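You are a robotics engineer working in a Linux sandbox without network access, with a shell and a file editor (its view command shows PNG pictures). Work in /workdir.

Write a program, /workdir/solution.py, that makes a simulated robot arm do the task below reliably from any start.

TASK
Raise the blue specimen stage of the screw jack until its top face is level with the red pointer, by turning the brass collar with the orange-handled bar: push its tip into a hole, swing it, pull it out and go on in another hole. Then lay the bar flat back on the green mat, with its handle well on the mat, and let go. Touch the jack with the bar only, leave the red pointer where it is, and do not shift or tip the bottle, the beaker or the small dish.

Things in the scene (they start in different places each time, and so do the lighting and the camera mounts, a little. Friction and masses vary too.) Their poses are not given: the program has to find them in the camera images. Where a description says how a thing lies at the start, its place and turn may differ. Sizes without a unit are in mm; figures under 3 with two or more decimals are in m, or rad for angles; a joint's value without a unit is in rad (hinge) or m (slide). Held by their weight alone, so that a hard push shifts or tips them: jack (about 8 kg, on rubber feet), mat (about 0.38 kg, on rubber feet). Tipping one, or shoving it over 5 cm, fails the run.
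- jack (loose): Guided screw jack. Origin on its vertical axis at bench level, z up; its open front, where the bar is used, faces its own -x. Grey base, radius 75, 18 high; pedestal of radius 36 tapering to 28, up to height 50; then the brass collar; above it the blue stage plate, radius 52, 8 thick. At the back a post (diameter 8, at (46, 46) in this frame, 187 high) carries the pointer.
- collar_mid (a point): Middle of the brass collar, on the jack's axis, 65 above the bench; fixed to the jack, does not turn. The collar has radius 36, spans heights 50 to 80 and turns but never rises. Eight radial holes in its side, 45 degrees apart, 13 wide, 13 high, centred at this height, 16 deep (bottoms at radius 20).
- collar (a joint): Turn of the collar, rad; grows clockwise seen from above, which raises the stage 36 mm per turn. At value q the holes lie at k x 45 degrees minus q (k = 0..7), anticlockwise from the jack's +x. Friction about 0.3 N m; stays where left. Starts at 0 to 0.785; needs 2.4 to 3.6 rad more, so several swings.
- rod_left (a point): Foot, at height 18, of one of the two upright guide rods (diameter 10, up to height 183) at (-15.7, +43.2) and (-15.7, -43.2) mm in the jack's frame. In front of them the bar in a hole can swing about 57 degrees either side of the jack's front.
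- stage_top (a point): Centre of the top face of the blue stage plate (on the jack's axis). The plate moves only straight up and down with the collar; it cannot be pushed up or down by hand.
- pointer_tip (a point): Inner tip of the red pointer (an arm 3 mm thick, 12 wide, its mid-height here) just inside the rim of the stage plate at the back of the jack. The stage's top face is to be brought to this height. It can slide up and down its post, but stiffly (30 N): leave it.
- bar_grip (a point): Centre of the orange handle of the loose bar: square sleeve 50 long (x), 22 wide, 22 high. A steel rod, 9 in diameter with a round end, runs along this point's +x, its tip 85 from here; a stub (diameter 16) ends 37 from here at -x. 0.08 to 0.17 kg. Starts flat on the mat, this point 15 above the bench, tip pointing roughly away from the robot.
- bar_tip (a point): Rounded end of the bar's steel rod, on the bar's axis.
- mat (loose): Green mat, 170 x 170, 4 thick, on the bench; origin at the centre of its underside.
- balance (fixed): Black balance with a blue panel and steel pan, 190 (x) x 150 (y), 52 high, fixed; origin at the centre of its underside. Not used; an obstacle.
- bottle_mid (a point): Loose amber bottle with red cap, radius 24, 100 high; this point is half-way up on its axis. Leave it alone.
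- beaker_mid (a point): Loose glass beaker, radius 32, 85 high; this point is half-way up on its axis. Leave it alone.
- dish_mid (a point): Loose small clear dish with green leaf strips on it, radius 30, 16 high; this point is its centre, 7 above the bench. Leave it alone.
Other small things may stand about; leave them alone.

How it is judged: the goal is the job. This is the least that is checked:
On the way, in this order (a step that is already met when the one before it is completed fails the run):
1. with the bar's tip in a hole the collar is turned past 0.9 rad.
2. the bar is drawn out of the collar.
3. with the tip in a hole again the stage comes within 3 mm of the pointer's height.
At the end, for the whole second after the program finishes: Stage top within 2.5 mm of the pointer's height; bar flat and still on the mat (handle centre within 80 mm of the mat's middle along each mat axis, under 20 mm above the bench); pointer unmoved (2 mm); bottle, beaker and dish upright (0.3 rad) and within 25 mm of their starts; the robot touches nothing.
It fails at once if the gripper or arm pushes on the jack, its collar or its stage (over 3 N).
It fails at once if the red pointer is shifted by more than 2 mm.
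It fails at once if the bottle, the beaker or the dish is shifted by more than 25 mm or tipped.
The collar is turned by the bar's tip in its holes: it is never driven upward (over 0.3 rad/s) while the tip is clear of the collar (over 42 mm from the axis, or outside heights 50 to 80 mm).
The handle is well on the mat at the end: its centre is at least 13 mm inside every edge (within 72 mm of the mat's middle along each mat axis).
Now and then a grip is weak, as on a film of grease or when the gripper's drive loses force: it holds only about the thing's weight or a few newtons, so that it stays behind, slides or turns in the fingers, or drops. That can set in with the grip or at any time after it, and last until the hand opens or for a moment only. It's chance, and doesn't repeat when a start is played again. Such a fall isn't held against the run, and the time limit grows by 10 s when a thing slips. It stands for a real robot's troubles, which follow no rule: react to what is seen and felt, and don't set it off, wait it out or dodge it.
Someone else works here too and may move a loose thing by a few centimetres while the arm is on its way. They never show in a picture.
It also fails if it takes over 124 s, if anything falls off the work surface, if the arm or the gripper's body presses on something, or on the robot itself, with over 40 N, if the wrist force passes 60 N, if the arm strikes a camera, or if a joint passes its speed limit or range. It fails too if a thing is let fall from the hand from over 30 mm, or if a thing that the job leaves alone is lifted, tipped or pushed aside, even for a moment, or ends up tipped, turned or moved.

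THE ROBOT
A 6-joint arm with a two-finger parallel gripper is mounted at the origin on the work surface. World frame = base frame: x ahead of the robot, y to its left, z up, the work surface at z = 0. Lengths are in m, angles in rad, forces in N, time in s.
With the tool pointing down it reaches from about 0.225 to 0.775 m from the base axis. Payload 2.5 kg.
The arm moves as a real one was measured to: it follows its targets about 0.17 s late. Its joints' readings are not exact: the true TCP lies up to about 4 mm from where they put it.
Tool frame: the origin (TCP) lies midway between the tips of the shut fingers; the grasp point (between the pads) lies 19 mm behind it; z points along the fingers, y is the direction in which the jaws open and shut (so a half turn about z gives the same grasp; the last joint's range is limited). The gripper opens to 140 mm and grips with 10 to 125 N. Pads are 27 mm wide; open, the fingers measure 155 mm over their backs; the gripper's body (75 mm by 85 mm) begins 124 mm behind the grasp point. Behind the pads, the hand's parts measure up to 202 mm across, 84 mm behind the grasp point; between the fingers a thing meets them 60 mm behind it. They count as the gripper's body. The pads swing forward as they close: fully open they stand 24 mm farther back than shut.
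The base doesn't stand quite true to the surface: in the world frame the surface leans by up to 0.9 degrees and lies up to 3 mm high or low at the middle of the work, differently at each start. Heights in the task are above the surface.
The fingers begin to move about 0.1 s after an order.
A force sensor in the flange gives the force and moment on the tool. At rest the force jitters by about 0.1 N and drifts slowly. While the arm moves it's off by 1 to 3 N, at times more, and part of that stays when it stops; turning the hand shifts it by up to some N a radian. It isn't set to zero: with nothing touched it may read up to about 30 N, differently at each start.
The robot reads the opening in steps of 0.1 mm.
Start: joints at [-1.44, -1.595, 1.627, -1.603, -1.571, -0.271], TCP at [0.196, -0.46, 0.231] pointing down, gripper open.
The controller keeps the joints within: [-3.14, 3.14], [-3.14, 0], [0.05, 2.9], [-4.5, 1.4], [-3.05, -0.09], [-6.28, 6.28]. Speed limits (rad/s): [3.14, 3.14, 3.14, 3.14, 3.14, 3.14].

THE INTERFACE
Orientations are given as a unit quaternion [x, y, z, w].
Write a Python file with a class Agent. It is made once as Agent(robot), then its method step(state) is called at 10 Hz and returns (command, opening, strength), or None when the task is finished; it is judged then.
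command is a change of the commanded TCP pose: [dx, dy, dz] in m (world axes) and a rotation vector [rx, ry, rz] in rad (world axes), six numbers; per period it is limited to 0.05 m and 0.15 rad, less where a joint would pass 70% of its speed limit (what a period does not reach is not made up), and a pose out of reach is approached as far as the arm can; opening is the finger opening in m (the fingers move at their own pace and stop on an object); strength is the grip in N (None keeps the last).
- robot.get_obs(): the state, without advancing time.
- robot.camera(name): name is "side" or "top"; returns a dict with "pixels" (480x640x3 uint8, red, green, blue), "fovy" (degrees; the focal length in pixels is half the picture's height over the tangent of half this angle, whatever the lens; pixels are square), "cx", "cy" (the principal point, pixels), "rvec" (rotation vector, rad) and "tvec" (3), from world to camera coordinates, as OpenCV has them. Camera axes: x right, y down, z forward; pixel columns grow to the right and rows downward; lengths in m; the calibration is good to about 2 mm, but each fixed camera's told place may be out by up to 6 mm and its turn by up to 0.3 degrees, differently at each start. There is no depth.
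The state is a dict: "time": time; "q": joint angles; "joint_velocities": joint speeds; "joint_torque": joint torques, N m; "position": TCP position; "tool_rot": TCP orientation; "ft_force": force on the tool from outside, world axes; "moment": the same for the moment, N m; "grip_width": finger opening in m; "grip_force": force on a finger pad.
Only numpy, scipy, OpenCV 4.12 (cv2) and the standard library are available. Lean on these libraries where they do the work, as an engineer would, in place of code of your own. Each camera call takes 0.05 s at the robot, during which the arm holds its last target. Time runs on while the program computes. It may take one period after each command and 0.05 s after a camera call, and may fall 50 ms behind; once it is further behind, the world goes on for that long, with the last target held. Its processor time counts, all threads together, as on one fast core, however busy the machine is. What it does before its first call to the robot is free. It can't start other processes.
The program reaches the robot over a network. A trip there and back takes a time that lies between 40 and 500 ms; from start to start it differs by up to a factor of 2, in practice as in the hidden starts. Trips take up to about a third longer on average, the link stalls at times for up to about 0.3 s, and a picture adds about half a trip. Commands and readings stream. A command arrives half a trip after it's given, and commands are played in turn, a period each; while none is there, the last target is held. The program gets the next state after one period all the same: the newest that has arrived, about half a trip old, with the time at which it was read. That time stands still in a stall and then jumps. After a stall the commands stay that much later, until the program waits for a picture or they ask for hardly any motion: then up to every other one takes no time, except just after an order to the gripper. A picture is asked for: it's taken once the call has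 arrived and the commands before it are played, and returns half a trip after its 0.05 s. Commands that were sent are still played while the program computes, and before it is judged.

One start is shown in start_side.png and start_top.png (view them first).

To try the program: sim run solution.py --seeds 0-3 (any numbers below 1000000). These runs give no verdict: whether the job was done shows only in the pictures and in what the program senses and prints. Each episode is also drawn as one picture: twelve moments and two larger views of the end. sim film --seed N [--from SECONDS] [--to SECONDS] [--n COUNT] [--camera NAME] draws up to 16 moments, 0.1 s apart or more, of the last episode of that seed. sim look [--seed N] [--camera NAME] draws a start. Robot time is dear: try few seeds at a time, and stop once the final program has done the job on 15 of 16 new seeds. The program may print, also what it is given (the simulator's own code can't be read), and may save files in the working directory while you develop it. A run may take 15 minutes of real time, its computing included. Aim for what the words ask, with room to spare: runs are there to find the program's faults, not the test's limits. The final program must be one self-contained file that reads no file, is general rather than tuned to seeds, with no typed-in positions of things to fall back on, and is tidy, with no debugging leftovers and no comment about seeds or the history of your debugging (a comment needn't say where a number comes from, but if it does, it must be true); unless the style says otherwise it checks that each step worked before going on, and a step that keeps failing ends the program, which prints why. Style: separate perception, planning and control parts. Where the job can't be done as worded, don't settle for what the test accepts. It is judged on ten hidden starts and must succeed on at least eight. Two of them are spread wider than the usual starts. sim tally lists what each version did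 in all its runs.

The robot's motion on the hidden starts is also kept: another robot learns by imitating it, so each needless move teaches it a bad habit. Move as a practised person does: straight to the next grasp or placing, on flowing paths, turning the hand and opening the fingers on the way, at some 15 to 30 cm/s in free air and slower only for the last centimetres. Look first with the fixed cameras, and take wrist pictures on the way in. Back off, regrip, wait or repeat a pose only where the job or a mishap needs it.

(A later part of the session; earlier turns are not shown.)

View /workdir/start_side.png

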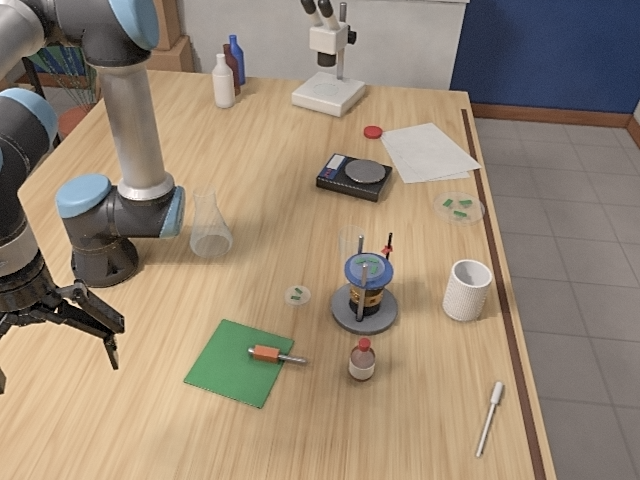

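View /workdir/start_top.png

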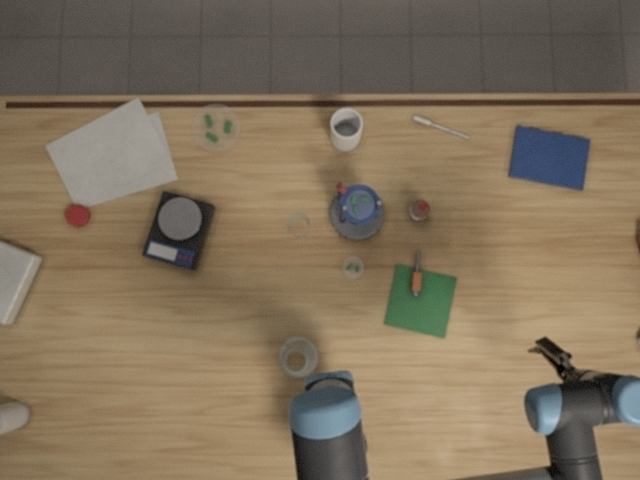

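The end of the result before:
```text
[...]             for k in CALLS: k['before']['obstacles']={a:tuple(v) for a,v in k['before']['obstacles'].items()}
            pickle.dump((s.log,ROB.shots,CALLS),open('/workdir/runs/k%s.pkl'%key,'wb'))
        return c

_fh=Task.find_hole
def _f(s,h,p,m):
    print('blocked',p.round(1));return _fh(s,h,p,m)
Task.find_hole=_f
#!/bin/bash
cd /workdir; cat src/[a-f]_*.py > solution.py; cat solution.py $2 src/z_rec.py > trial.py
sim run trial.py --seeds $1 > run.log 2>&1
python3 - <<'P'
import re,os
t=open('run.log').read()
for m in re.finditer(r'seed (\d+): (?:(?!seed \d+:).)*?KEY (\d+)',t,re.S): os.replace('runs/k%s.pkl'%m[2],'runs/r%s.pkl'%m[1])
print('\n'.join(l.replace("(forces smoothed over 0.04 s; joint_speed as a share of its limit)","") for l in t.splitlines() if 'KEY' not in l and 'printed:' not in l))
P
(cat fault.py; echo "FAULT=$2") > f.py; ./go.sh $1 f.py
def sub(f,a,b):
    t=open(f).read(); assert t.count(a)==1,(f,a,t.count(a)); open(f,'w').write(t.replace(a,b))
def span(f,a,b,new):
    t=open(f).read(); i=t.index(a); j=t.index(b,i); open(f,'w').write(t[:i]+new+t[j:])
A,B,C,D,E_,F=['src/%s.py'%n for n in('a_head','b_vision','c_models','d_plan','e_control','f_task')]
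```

```bash
cd /workdir && tail -n 30 src/b_vision.py; sed -n 1,90p src/d_plan.py; cat lg.py t25.py dev.py fault.py; sim tally | tail -30
```

```text
    sighting, the share of its outline that has an edge under it.
    """
    sizes = [np.size(scene[key]) for key in priors]
    expected, spread = np.hstack([[np.broadcast_to(part, size) for part in prior]
                                  for prior, size in zip(priors.values(), sizes)])
    ends = np.cumsum(sizes)

    def unpack(scaled):
        values = expected + scaled * spread
        return {**scene, **{key: values[end - size:end] if size > 1 else values[end - 1]
                            for key, size, end in zip(priors, sizes, ends)}}

    def residuals(scaled):
        trial = unpack(scaled)
        return np.concatenate([scaled, *(misses(trial) for misses in matches)])

    scaled = (np.hstack([scene[key] for key in priors]) - expected) / spread
    for attempt, search in enumerate((reach, 2, 1, 1, 1, 1)):
        if attempt < 2:
            outlines = [Outline(model, view, scene, blockers) for model, view in sightings]
        matches = [outline.match(scene, search) for outline in outlines]
        slopes = approx_fprime(scaled, residuals, 1e-3)
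        step = np.linalg.lstsq(slopes, -residuals(scaled), rcond=None)[0]
        scaled = scaled + step
        scene.update(unpack(scaled))
        if attempt and np.abs(slopes[len(scaled):] @ step).max(initial=0) < 0.2:
            break
    return [outline.support for outline in outlines]


# ======================================================================================
# Planning
# ======================================================================================
# A hand pose is (x, y, z, yaw, lean) of the TCP; a path is one hand pose per period.

TRAVEL_SPEED, SWING_SPEED, ACCELERATION = 0.28, 0.22, 0.55
JOINT_SPEED = 1.7               # well short of the speed at which commands are cut
WRIST_LENGTH, SHOULDER_OFFSET = 0.344, 0.134
CARRY_HEIGHT = 0.135            # passes over the bottle and the beaker
OPENING = 0.046

# Distances of the bar's tip from the jack's axis.
TIP_FAR, TIP_CLEAR, TIP_SEATED = 0.088, 0.054, 0.025
AIM_HIGH = 0.0007               # the pictures put the tip about this much too high
SWING_LIMIT = np.radians(52)    # either side of the front, short of the guide rods
BACKLASH = 0.1                  # how far the collar trails the bar that turns it
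LAST_TURN = 0.55                # the least turn that is left for the last stroke
OVERRUN = 0.35                  # how far the last stroke may go past where the pointer should be met
GRIP_TOLERANCE = (0.011, 0.011, 0.15)


def hand_pose(hand):
    return pose(hand[:3], hand[3], -hand[4], np.pi)


def hand_on_bar(position, yaw, grip, pitch=0.0):
    """The hand pose that has a given grip on a bar."""
    return np.r_[(pose(position, yaw, pitch) @ tool_in_bar(grip))[:3, 3], yaw, grip[2] - pitch]


def backed_off(hand, back, up):
    """The hand pose moved back along the bar's line and up."""
    return hand + np.r_[up * UP - back * along(hand[3]), 0, 0]


def hovering(grasp):
    """Where the hand stops before a grasp: close to the bar, without hiding it from the cameras."""
    return backed_off(grasp, 0.04, 0.055)


def tip_shift(grip, other):
    """How far apart two grips put the bar's tip."""
    return np.linalg.norm((bar_in_tool(grip) - bar_in_tool(other)) @ (BAR_TIP, 0, 0, 1))


def grip_with_lean(lean, slide=0.0):
    """The grip that keeps the pads' low corner as far above the mat as the usual one does."""
    return np.array([GRIP[0] + slide, GRIP[1] + PAD_HALF * (abs(sin(lean)) - sin(GRIP[2])), lean])


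def working_lean(scene):
    """The hand leans less at a jack that stands close, or the wrist would come too near the robot's base."""
    return np.interp(np.linalg.norm(scene["collar"][:2]), (0.45, 0.52), (0.4 * GRIP[2], GRIP[2]))


def fit_for_work(grip, scene):
    return (np.abs(grip - grip_with_lean(working_lean(scene))) < GRIP_TOLERANCE).all()


def at_height(hand, height):
    return np.r_[hand[:2], height, hand[3:]]


def joint_turns(hands):
    """For each step of a path, the turn of the first or the last joint, whichever is greater."""
    yaw = hands[:, 3]
    wrist = hands[:, :2].T - WRIST_LENGTH * np.sin(hands[:, 4]) * [np.cos(yaw), np.sin(yaw)]
    first = heading_of(wrist) - np.arcsin(np.minimum(SHOULDER_OFFSET / np.hypot(*wrist), 0.99))
    return np.abs(np.diff([first, first - yaw])).max(axis=0)


def smooth_path(corners, speed=TRAVEL_SPEED, limit=None, to_hands=np.asarray, acceleration=ACCELERATION):
    """A path that rounds off the corners, within limits on speed and acceleration.

    limit(points, distance to go) gives further speed limits along the way.
    """
    degree = min(2, len(corners) - 1)
    knots = np.r_[np.zeros(degree), np.linspace(0, 1, len(corners) - degree + 1), np.ones(degree)]
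    points = BSpline(knots, np.array(corners), degree)(np.linspace(0, 1, 400))
    hands = to_hands(points)
    moves = np.diff(hands, axis=0) * (1, 1, 1, 0.23, 0.3)
    steps = np.linalg.norm(moves, axis=1) + 1e-9
    travelled = np.r_[0, np.cumsum(steps)]
    bend = np.linalg.norm(np.diff(unit(moves), axis=0), axis=1) / steps[1:]
    speeds = np.minimum(np.sqrt(2 * acceleration / (bend + 1e-9)),
                        (JOINT_SPEED * steps / (joint_turns(hands) + 1e-12))[1:])
    speeds = np.r_[0, np.minimum(np.maximum(speeds, 0.02), speed), 0]
    if limit:
        speeds = np.minimum(speeds, limit(points, travelled[-1] - travelled))
    speeds = np.sqrt((speeds ** 2 + 2 * acceleration * np.abs(travelled - travelled[:, None])).min(axis=1))
from dev import *
import sys
np.set_printoptions(precision=1)
log,shots,calls=run(int(sys.argv[1]));t0,t1=float(sys.argv[2]),float(sys.argv[3]);k=int(sys.argv[4]) if len(sys.argv)>4 else 1
for l in log[::k]:
    if t0<=l['time']<=t1:
        cs=[c for c in calls if shots[c['n']-1][2]['time']<=l['time']+.3] or calls;sc=cs[-1]['after'];J=JackPaths(sc);e=Rotation.from_quat(l['tool_rot']).as_euler('ZYX');h=np.r_[l['position'],e[0],-e[1]]
        print('%.2f %-30s cmd r%.1f z%.1f a%.1f | r%.1f z%.1f a%.1f'%(l['time'],l['tag'][-30:],J.tip_distance(l['target'])*1e3,l['target'][2]*1e3,np.degrees(l['target'][3]-sc['heading']),J.tip_distance(h)*1e3,h[2]*1e3,np.degrees(h[3]-sc['heading'])),l['F'],'D%.1f w%.1f g%.0f'%(l.get('drag',0),l['grip_width']*1e3,l['grip_force']))
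from dev import *
import sys
for s in map(int,sys.argv[1:]):
    log,shots,calls=run(s);V=np.abs([l['joint_velocities'] for l in log]);i,j=np.unravel_index(V.argmax(),V.shape)
    k=np.argmax([np.linalg.norm(l['F']) for l in log])
    print(s,'jv %.2f j%d t%.1f'%(V.max(),j,log[i]['time']),log[i]['tag'],V.max(0).round(1),'F',log[k]['F'].round(0),log[k]['tag'],'Dmax %.1f'%max(l.get('drag',0) for l in log))
    e=[]
    for x in shots:
        l=[l for l in log if l['time']<x[2]['time']-.25 and 'hold' in l['tag']]
        if l: F=hand_pose(l[-1]['target']);T=toolof(x[2]);e.append('%.1f/%.0f'%(np.linalg.norm(F[:3,3]-T[:3,3])*1e3,1e3*Rotation.from_matrix(F[:3,:3]@T[:3,:3].T).magnitude()))
    print('   ',*e)
import glob
from util import *
exec(''.join(open(f).read() for f in sorted(glob.glob('/workdir/src/[a-d]_*.py'))))
np.set_printoptions(precision=4,suppress=True,linewidth=200)
def toolof(st):
    T=np.eye(4);T[:3,:3]=Rotation.from_quat(st['tool_rot']).as_matrix();T[:3,3]=st['position'];return T
def mk(n,shot,st):
    v=View(n,shot,st);v.rgb=shot['pixels'];return v
def first(s):
    D=load(s);return [mk(n,D[n][0],D['st']) for n in('side','top')]
def blank(): return dict(side=np.zeros(4),top=np.zeros(4),lean=np.zeros(2),size=1.,heading=0.,stage=.126)
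def draw(v,scene,models,p,w,h,k,blockers=None):
    c=v.project(np.array(p),scene[v.name]);im=crop(v.rgb,*c,w,h,k)
    for m in models:
        for q in Outline(m,v,scene,models if blockers is None else blockers).pixels(scene): cv2.circle(im,tuple(np.round((q-c+(w/2,h/2))*k).astype(int).tolist()),1,(0,255,255),-1)
    return im
def run(s): return pickle.load(open('/workdir/runs/r%d.pkl'%s,'rb'))
def views(shots,c):
    names=[a for a in c['args'] if isinstance(a,str)]
    d={x[0]:mk(*x) for x in shots[c['n']-len(names):c['n']]}
    return d
def replay(shots,c):
    import copy
    d=views(shots,c);P=Perception();s0=P.scene;P.__dict__.update(copy.deepcopy(c['before']));P.scene={**s0,**P.scene};P.obstacles={k:Obstacle(*v) for k,v in P.obstacles.items()}
    r=getattr(P,c['name'])(*[d[a] if isinstance(a,str) else a for a in (c['args'][:2] if c['name']=='align' else c['args'])]);return P,d,r

_A0=Agent
class Agent(_A0):
    """dev: injects one fault, chosen per start from FAULTS"""
    n=0;fired=None
    def step(s,st):
        c=super().step(st)
        if c is None: return c
        g=s.commands; names=[]
        while g is not None and hasattr(g,'gi_code'): names.append(g.gi_code.co_name); g=g.gi_yieldfrom
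        tag='/'.join(names[1:])
        where,count,kind,dur=FAULT
        if where in tag: s.n+=1
        if s.n==count and s.fired is None: s.fired=0;print('FAULT',st['time'],FAULT)
        if s.fired is not None and s.fired<dur:
            s.fired+=1
            if kind=='open': return c[0],0.035,c[2]
            if kind=='weak': return c[0],c[1],10
        return c
versions 1-5: 22 runs
version 6, trial.py: 3 runs, on seeds 5-7; peak wrist force 28 N, highest fall 0 mm, largest shift of a thing to be left alone 0 mm
version 7, trial.py: 4 runs, on seeds 8-11; peak wrist force 18 N, highest fall 4 mm, largest shift of a thing to be left alone 0 mm
version 8, trial.py: 1 runs, on seeds 12; peak wrist force 6 N, highest fall 91 mm, largest shift of a thing to be left alone 0 mm
version 9, trial.py: 1 runs, on seeds 13; peak wrist force 22 N, highest fall 0 mm, largest shift of a thing to be left alone 0 mm
version 10, trial.py: 1 runs, on seeds 14; peak wrist force 58 N, highest fall 21 mm, largest shift of a thing to be left alone 0 mm
version 11, trial.py: 1 runs, on seeds 12; peak wrist force 38 N, highest fall 99 mm, largest shift of a thing to be left alone 0 mm
version 12, trial.py: 1 runs, on seeds 14; peak wrist force 25 N, highest fall 26 mm, largest shift of a thing to be left alone 0 mm
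version 13, trial.py: 7 runs, on seeds 15-21; peak wrist force 38 N, highest fall 2 mm, largest shift of a thing to be left alone 126 mm
version 14, trial.py: 6 runs, on seeds 18,22-26; peak wrist force 37 N, highest fall 3 mm, largest shift of a thing to be left alone 0 mm
version 15, trial.py: 1 runs, on seeds 12; peak wrist force 46 N, highest fall 0 mm, largest shift of a thing to be left alone 0 mm
version 16, trial.py: 1 runs, on seeds 27; peak wrist force 18 N, highest fall 78 mm, largest shift of a thing to be left alone 0 mm
version 17, trial.py: 1 runs, on seeds 28; peak wrist force 54 N, highest fall 20 mm, largest shift of a thing to be left alone 0 mm
The program as it stands hasn't run.
```

```bash
cd /workdir && python3 - <<'P'
from dev import *
np.set_printoptions(precision=1)
for s in (12,18,22,23,24,25,26,27,28):
    log,shots,calls=run(s)
    idx=[i for i,l in enumerate(log) if 'put_down/hold' in l['tag']]
    print('==',s,[ (c['name'],round(c['after']['bench']*1e3,1),(c['after']['grip']*[1e3,1e3,57.3]).round(1)) for c in calls if c['name'] in('locate_bar','align')])
    gi=[i for i,l in enumerate(log) if 'pick_up/wait_for' in l['tag']]
    print('grasp z',[round(log[i]['position'][2]*1e3,1) for i in gi[-1:]], log[gi[-1]]['position'][:2]*1e3,log[gi[-1]]['F'])
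    i=idx[-1]
    for l in log[i-7:i+10]:
        print('  %.1f %-25s cz %.1f z %.1f'%(l['time'],l['tag'][-25:],l['target'][2]*1e3,l['position'][2]*1e3),l['F'],'w%.1f'%(l['grip_width']*1e3))
    print(log[i]['position'][:2]*1e3)
P
```

```text
== 12 [('locate_bar', np.float64(3.1), array([ 3., -1., 20.])), ('align', np.float64(3.1), array([ 7.3, -2.9, 12.6])), ('align', np.float64(-1.9), array([ 7.6, -5.6, 15.8]))]
grasp z [np.float64(14.5)] [538.2 432.8] [-1.2 -0.5 -0. ]
  43.5 put_down/move/follow      cz 22.8 z 49.0 [-0.1 -0.4  0.7] w15.9
  43.5 put_down/follow           cz 19.9 z 41.5 [-0.6 -0.2 -0.2] w15.9
  43.7 put_down/follow           cz 17.6 z 33.9 [-0.1  0.7  1.1] w15.9
  43.8 put_down/follow           cz 15.7 z 28.8 [-0.2  0.7  0.5] w15.9
  43.9 put_down/follow           cz 14.2 z 24.7 [ 0.3 -0.2  0.9] w15.9
  44.0 put_down/follow           cz 13.0 z 21.4 [ 0.2 -0.3 -0.1] w15.9
  44.1 put_down/follow           cz 12.3 z 18.7 [-0.1 -1.   5.8] w15.9
  44.1 put_down/hold             cz 12.3 z 18.0 [-3.5 -4.1 20. ] w15.9
  44.3 put_down/let_go/hold      cz 12.3 z 17.5 [-6.8 -5.9 30.9] w15.9
  44.4 put_down/let_go/hold      cz 12.3 z 17.1 [-8.3 -7.8 39.3] w15.9
  44.5 put_down/let_go/hold      cz 12.3 z 16.9 [-9.4 -9.7 44.2] w15.9
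  44.6 put_down/let_go/follow    cz 14.3 z 16.8 [-8.5 -7.5 41.5] w17.2
  44.6 put_down/let_go/follow    cz 20.2 z 13.4 [-0.7  0.2  1.2] w38.3
  44.8 put_down/let_go/follow    cz 29.7 z 12.5 [0.1 0.4 1.5] w46.0
  44.9 put_down/let_go/follow    cz 42.2 z 12.5 [0.6 0.3 0.9] w46.0
  45.0 put_down/let_go/follow    cz 53.8 z 13.8 [0.1 0.7 0.9] w46.0
  45.0 put_down/let_go/follow    cz 61.5 z 17.9 [0.7 0.6 0.6] w46.0
[522.8 430.9]
== 18 [('locate_bar', np.float64(5.3), array([ 3., -1., 20.])), ('align', np.float64(5.3), array([ 0.4, -1.1, 21.1]))]
grasp z [np.float64(19.5)] [460.1 365.5] [-0.1  0.5 -0.6]
  35.7 put_down/follow           cz 25.8 z 50.1 [ 0.2 -0.5  0.8] w15.8
  35.8 put_down/follow           cz 24.2 z 43.8 [ 0.1 -0.3  0.7] w15.8
  35.9 put_down/follow           cz 23.1 z 39.1 [ 0.8 -1.2  0.9] w15.8
  36.0 put_down/follow           cz 22.3 z 34.3 [-0.1 -0.4  1. ] w15.8
  36.1 put_down/follow           cz 21.8 z 30.8 [-0.3 -0.9  0.9] w15.8
  36.2 put_down/follow           cz 21.3 z 28.2 [ 0.4 -1.1  0.7] w15.8
  36.4 put_down/follow           cz 20.8 z 26.2 [-0.3 -1.1  1.3] w15.8
  36.5 put_down/hold             cz 20.8 z 24.6 [-0.3 -0.6 -0. ] w15.8
  36.5 put_down/let_go/hold      cz 20.8 z 23.3 [-0.5 -0.3  0.9] w15.8
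  36.6 put_down/let_go/hold      cz 20.8 z 22.4 [-0.3 -0.7  1.4] w15.8
  36.7 put_down/let_go/hold      cz 20.8 z 21.9 [-0.8 -1.1  1.4] w15.8
  36.9 put_down/let_go/follow    cz 22.8 z 21.2 [-0.4 -1.3  1.2] w15.8
  36.9 put_down/let_go/follow    cz 28.6 z 20.8 [-0.3 -1.1  1. ] w15.8
  37.0 put_down/let_go/follow    cz 38.1 z 20.7 [-0.2 -1.2  1.6] w21.9
  37.1 put_down/let_go/follow    cz 50.6 z 20.8 [-0.4 -1.2  2.6] w44.0
  37.3 put_down/let_go/follow    cz 62.2 z 20.8 [-0.1 -1.1  2.7] w46.0
  37.3 put_down/let_go/follow    cz 69.9 z 20.9 [-0.4 -1.3  2.5] w46.0
[452.5 374.1]
== 22 [('locate_bar', np.float64(0.1), array([ 3., -1., 20.])), ('locate_bar', np.float64(-0.6), array([ 3., -1., 20.])), ('align', np.float64(-0.6), array([ 2.8, -1.1, 21.7]))]
grasp z [np.float64(13.6)] [437.5 279.6] [ 0.   0.1 -0. ]
  58.5 put_down/follow           cz 19.8 z 34.9 [-0.3  0.7  1. ] w16.1
  58.6 put_down/follow           cz 18.3 z 30.1 [-0.5 -0.7  0.6] w16.1
  58.7 put_down/follow           cz 17.1 z 26.3 [-0.8 -0.4  1.5] w16.1
  58.8 put_down/follow           cz 16.4 z 23.5 [-0.8  0.1  1.2] w16.1
  58.9 put_down/follow           cz 15.9 z 21.3 [-0.5  0.2  1.3] w16.1
  59.0 put_down/follow           cz 15.4 z 19.6 [-0.5 -0.4  1.4] w16.1
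  59.1 put_down/follow           cz 14.9 z 18.1 [-1.   0.6  1.3] w16.1
  59.2 put_down/hold             cz 14.9 z 17.0 [-1.1  0.4  1.2] w16.1
  59.3 put_down/let_go/hold      cz 14.9 z 16.2 [-0.6 -0.2  1. ] w16.1
  59.4 put_down/let_go/hold      cz 14.9 z 15.7 [-1.2  0.4  1.1] w16.1
  59.5 put_down/let_go/hold      cz 14.9 z 15.2 [-1.   0.6  0.8] w16.1
  59.6 put_down/let_go/follow    cz 16.9 z 14.9 [-1.1  0.3  2.1] w16.1
  59.7 put_down/let_go/follow    cz 22.8 z 14.9 [-1.   0.8  2.3] w28.1
  59.8 put_down/let_go/follow    cz 32.2 z 14.9 [-0.8  0.8  2.1] w46.0
  59.9 put_down/let_go/follow    cz 44.7 z 14.9 [-0.8  0.3  1.8] w46.0
  60.0 put_down/let_go/follow    cz 56.3 z 16.0 [-0.9  0.3  1.4] w46.0
  60.1 put_down/let_go/follow    cz 64.0 z 19.2 [-0.   0.3  1. ] w46.0
[408.2 280.9]
== 23 [('locate_bar', np.float64(7.1), array([ 3., -1., 20.])), ('align', np.float64(7.1), array([ 2.2, -4.2, 21.1]))]
grasp z [np.float64(21.3)] [ 465.8 -440.3] [ 0.7 -0.6  0.1]
  38.0 put_down/follow           cz 30.0 z 51.7 [-0.9  0.2 -0.2] w16.3
  38.2 put_down/follow           cz 28.5 z 45.5 [-1.2  0.3  0.6] w16.3
  38.2 put_down/follow           cz 27.3 z 41.3 [-0.8  0.5 -0.1] w16.3
  38.4 put_down/follow           cz 26.5 z 37.0 [-1.5  1.  -0.2] w16.3
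  38.5 put_down/follow           cz 26.0 z 34.0 [-1.7  0.  -0.1] w16.3
  38.6 put_down/follow           cz 25.5 z 31.7 [-0.4  0.   0.3] w16.3
  38.7 put_down/follow           cz 25.0 z 29.8 [-1.5  0.3  0.1] w16.3
  38.8 put_down/hold             cz 25.0 z 28.4 [-1.1  0.5  0.1] w16.3
  38.9 put_down/let_go/hold      cz 25.0 z 27.3 [-1.2  0.   0.2] w16.3
  38.9 put_down/let_go/hold      cz 25.0 z 26.6 [-1.2  0.8  0.1] w16.3
  39.1 put_down/let_go/hold      cz 25.0 z 25.8 [-1.2  0.6  0.5] w16.3
  39.1 put_down/let_go/follow    cz 27.0 z 25.5 [-0.6  0.6  0.6] w16.3
  39.3 put_down/let_go/follow    cz 32.9 z 25.0 [-1.   0.9  0.9] w16.3
  39.4 put_down/let_go/follow    cz 42.4 z 25.0 [-1.2  1.1  1.8] w30.4
  39.5 put_down/let_go/follow    cz 54.9 z 25.1 [-1.1  1.2  1.9] w45.9
  39.6 put_down/let_go/follow    cz 66.5 z 25.1 [-1.1  0.9  1.9] w46.0
  39.7 put_down/let_go/follow    cz 74.2 z 25.9 [-0.8  1.2  1.3] w46.0
[ 473.8 -394.7]
== 24 [('locate_bar', np.float64(-0.2), array([ 3., -1., 20.])), ('align', np.float64(-0.2), array([ 2.8, -1.7, 20.1]))]
grasp z [np.float64(14.0)] [ 442.5 -198.9] [ 0.2 -0.  -0.5]
  35.7 put_down/follow           cz 20.1 z 33.4 [ 0.8 -0.2  0.8] w15.9
  35.8 put_down/follow           cz 18.6 z 29.4 [ 1.  -0.5  1.4] w15.9
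  35.9 put_down/follow           cz 17.5 z 26.1 [ 1.  -0.6  1.4] w15.9
  36.0 put_down/follow           cz 16.8 z 23.5 [0.7 0.2 0.6] w15.9
  36.1 put_down/follow           cz 16.3 z 21.7 [0.4 0.5 0.8] w15.9
  36.2 put_down/follow           cz 15.8 z 19.7 [0.8 0.  1. ] w15.9
  36.3 put_down/follow           cz 15.3 z 18.3 [ 0.9 -0.   1.2] w15.9
  36.4 put_down/hold             cz 15.3 z 17.4 [1.1 0.  0.7] w15.9
  36.5 put_down/let_go/hold      cz 15.3 z 16.7 [0.7 0.6 0.4] w15.9
  36.6 put_down/let_go/hold      cz 15.3 z 16.1 [1.3 0.5 0.7] w15.9
  36.7 put_down/let_go/hold      cz 15.3 z 15.7 [0.9 0.2 0.4] w15.9
  36.8 put_down/let_go/follow    cz 17.3 z 15.4 [1.  0.1 0.1] w15.9
  36.9 put_down/let_go/follow    cz 23.2 z 15.3 [ 0.2 -0.4  1.5] w27.9
  37.0 put_down/let_go/follow    cz 32.6 z 15.3 [0.4 0.  1.3] w45.9
  37.1 put_down/let_go/follow    cz 45.2 z 15.4 [ 1.  -0.4  1.6] w46.0
  37.2 put_down/let_go/follow    cz 56.8 z 16.2 [ 1.2 -0.3  0.9] w46.0
  37.3 put_down/let_go/follow    cz 64.5 z 19.3 [ 0.9 -0.1  1. ] w46.0
[ 413.3 -257.9]
== 25 [('locate_bar', np.float64(-1.2), array([ 3., -1., 20.])), ('align', np.float64(-1.2), array([ 1. , -1.4, 25.8]))]
grasp z [np.float64(13.1)] [484.5 263.9] [-0.1  0.3 -0.2]
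  39.6 put_down/follow           cz 18.4 z 40.3 [0.4 1.  0.3] w15.8
  39.7 put_down/follow           cz 16.9 z 33.3 [-0.5  0.7  0. ] w15.8
  39.8 put_down/follow           cz 15.7 z 28.9 [-1.2  0.4 -0.3] w15.8
  39.9 put_down/follow           cz 15.1 z 25.9 [-0.4  0.7  0.7] w15.8
  40.0 put_down/follow           cz 14.6 z 23.7 [-0.1  0.7 -0.2] w15.8
  40.1 put_down/follow           cz 14.1 z 20.8 [-0.9  1.3  1. ] w15.8
  40.2 put_down/follow           cz 13.6 z 19.0 [-0.5  1.2  0.3] w15.8
  40.3 put_down/hold             cz 13.6 z 17.8 [-4.4  0.5 14.2] w15.8
  40.4 put_down/let_go/hold      cz 13.6 z 17.5 [-6.4  0.8 22.6] w15.8
  40.5 put_down/let_go/hold      cz 13.6 z 17.4 [-8.3  0.3 27.9] w15.8
  40.6 put_down/let_go/hold      cz 13.6 z 17.3 [-8.9  0.5 33. ] w15.8
  40.7 put_down/let_go/follow    cz 15.5 z 17.2 [-10.3   0.3  37.3] w15.8
  40.8 put_down/let_go/follow    cz 21.4 z 15.8 [-0.1  1.2  0.6] w27.8
  40.9 put_down/let_go/follow    cz 30.9 z 13.9 [-0.1  0.6  0.8] w45.7
  41.0 put_down/let_go/follow    cz 43.4 z 13.7 [-0.4  0.6  1.1] w46.0
  41.1 put_down/let_go/follow    cz 55.0 z 14.2 [-0.1  0.7  0.7] w46.0
  41.2 put_down/let_go/follow    cz 62.7 z 16.5 [-0.2  0.2  0.7] w46.0
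[423.4 271.4]
== 26 [('locate_bar', np.float64(-1.4), array([ 3., -1., 20.])), ('align', np.float64(-1.4), array([ 2.6, -1.8, 22.2])), ('align', np.float64(-0.6), array([ 2.9, -2.7, 22.4]))]
grasp z [np.float64(12.7)] [514.9 439.3] [-2.1 -1.6 12.2]
  46.7 put_down/follow           cz 18.1 z 39.0 [-0.2  0.3  0.2] w15.8
  46.8 put_down/follow           cz 16.6 z 34.3 [-0.7  0.2  0.1] w15.8
  46.9 put_down/follow           cz 15.4 z 29.4 [0.3 0.4 0.4] w15.8
  47.0 put_down/follow           cz 14.7 z 25.7 [0.5 0.3 1. ] w15.8
  47.1 put_down/follow           cz 14.2 z 22.9 [0.4 1.1 0.4] w15.8
  47.2 put_down/follow           cz 13.7 z 20.3 [0.4 0.7 0.5] w15.8
  47.2 put_down/follow           cz 13.2 z 20.3 [0.4 0.7 0.5] w15.8
  47.4 put_down/hold             cz 13.2 z 16.9 [0.2 1.  0.2] w15.8
  47.5 put_down/let_go/hold      cz 13.2 z 15.7 [-0.4  1.2  0.7] w15.8
  47.6 put_down/let_go/hold      cz 13.2 z 14.9 [-0.3  0.8  0.7] w15.8
  47.7 put_down/let_go/hold      cz 13.2 z 14.4 [-0.   0.5  2.2] w15.8
  47.8 put_down/let_go/follow    cz 15.2 z 14.3 [-0.4 -0.2  5.4] w15.8
  47.9 put_down/let_go/follow    cz 21.1 z 14.2 [-1.  -0.5  8. ] w15.8
  48.0 put_down/let_go/follow    cz 30.5 z 13.6 [0.1 0.3 1.5] w29.9
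  48.1 put_down/let_go/follow    cz 43.0 z 13.3 [0.3 0.4 2.2] w46.0
  48.2 put_down/let_go/follow    cz 54.6 z 13.3 [1.  0.2 1.8] w46.0
  48.3 put_down/let_go/follow    cz 62.3 z 14.2 [0.5 0.9 0.9] w46.0
[538.2 411.1]
== 27 [('locate_bar', np.float64(7.0), array([ 3., -1., 20.])), ('align', np.float64(7.0), array([ 0.3, -0.7, 23.8])), ('align', np.float64(7.4), array([-0.2, -0.1, 23.7])), ('locate_bar', np.float64(7.4), array([-0.2, -1.6, 23.7])), ('locate_bar', np.float64(7.4), array([ 3., -1., 20.]))]
grasp z [np.float64(17.5)] [521.3 133. ] [-0.7  0.3 -0.8]
  56.7 put_down/follow           cz 29.4 z 45.7 [ 0.3  0.7 -0.1] w15.5
  56.8 put_down/follow           cz 27.9 z 42.0 [ 0.1  0.2 -1.2] w15.5
  56.9 put_down/follow           cz 26.7 z 37.3 [ 0.4  0.3 -1.1] w15.5
  57.0 put_down/follow           cz 25.8 z 34.2 [ 0.2  0.8 -0.9] w15.5
  57.1 put_down/follow           cz 25.3 z 31.7 [ 0.4  0.9 -0.9] w15.5
  57.2 put_down/follow           cz 24.8 z 29.5 [ 0.1  0.6 -0.7] w15.5
  57.3 put_down/follow           cz 24.4 z 28.1 [ 0.7  0.9 -0.8] w15.5
  57.4 put_down/hold             cz 24.4 z 26.7 [ 0.2  0.2 -0.9] w15.5
  57.5 put_down/let_go/hold      cz 24.4 z 25.9 [-0.2  0.4 -0.6] w15.5
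  57.6 put_down/let_go/hold      cz 24.4 z 25.4 [-0.1  0.7 -1.1] w15.5
  57.7 put_down/let_go/hold      cz 24.4 z 24.9 [-0.9 -0.1  2.5] w15.5
  57.8 put_down/let_go/follow    cz 26.3 z 24.8 [-1.6 -0.4  4.8] w15.5
  57.9 put_down/let_go/follow    cz 32.2 z 24.6 [ 0.3  0.5 -0.4] w23.4
  58.0 put_down/let_go/follow    cz 41.7 z 24.4 [-0.3  0.4  0.5] w45.7
  58.1 put_down/let_go/follow    cz 54.2 z 24.4 [0.1 0.6 0.6] w46.0
  58.2 put_down/let_go/follow    cz 65.8 z 24.9 [ 0.6  0.6 -0.1] w46.0
  58.2 put_down/let_go/follow    cz 73.5 z 26.6 [ 0.7  0.4 -0.4] w46.0
[530.  266.7]
== 28 [('locate_bar', np.float64(3.5), array([ 3., -1., 20.])), ('align', np.float64(3.5), array([ 1. , -2. , 23.4])), ('locate_bar', np.float64(5.1), array([ 1. , -2. , 23.4])), ('align', np.float64(5.1), array([-0.1, -6.1, 19.3]))]
grasp z [np.float64(13.7)] [464.2  21.8] [-0.2 -0.7 -2.4]
  56.2 put_down/follow           cz 23.3 z 41.0 [-0.6 -0.1  1.4] w16.5
  56.3 put_down/follow           cz 21.9 z 36.5 [0.1 0.7 1.2] w16.5
  56.4 put_down/follow           cz 20.7 z 32.5 [0.4 0.6 1.6] w16.5
  56.5 put_down/follow           cz 20.0 z 29.5 [-0.6  0.3  1.6] w16.5
  56.6 put_down/follow           cz 19.5 z 26.5 [-0.3 -0.2  0.5] w16.5
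  56.7 put_down/follow           cz 19.1 z 24.4 [-1.   0.8  1.1] w16.5
  56.8 put_down/follow           cz 18.6 z 22.7 [-0.8  1.2  1.2] w16.5
  56.9 put_down/hold             cz 18.6 z 21.5 [-0.3  0.9  0.9] w16.5
  57.0 put_down/let_go/hold      cz 18.6 z 20.4 [-0.2  0.8  1. ] w16.5
  57.1 put_down/let_go/hold      cz 18.6 z 19.7 [-0.4  1.4  1. ] w16.5
  57.2 put_down/let_go/hold      cz 18.6 z 19.2 [0.1 0.7 0.9] w16.5
  57.3 put_down/let_go/follow    cz 20.6 z 18.7 [-0.   0.9  1.3] w16.5
  57.4 put_down/let_go/follow    cz 26.4 z 18.5 [-0.4  0.5  1. ] w16.5
  57.5 put_down/let_go/follow    cz 35.9 z 18.5 [-0.6  0.8  2.7] w36.9
  57.6 put_down/let_go/follow    cz 48.4 z 18.6 [0.2 0.3 2.7] w46.0
  57.7 put_down/let_go/follow    cz 60.0 z 18.6 [-0.1  0.6  2.6] w46.0
  57.8 put_down/let_go/follow    cz 67.7 z 19.5 [0.  0.8 1.5] w46.0
[428.8 452.6]
```

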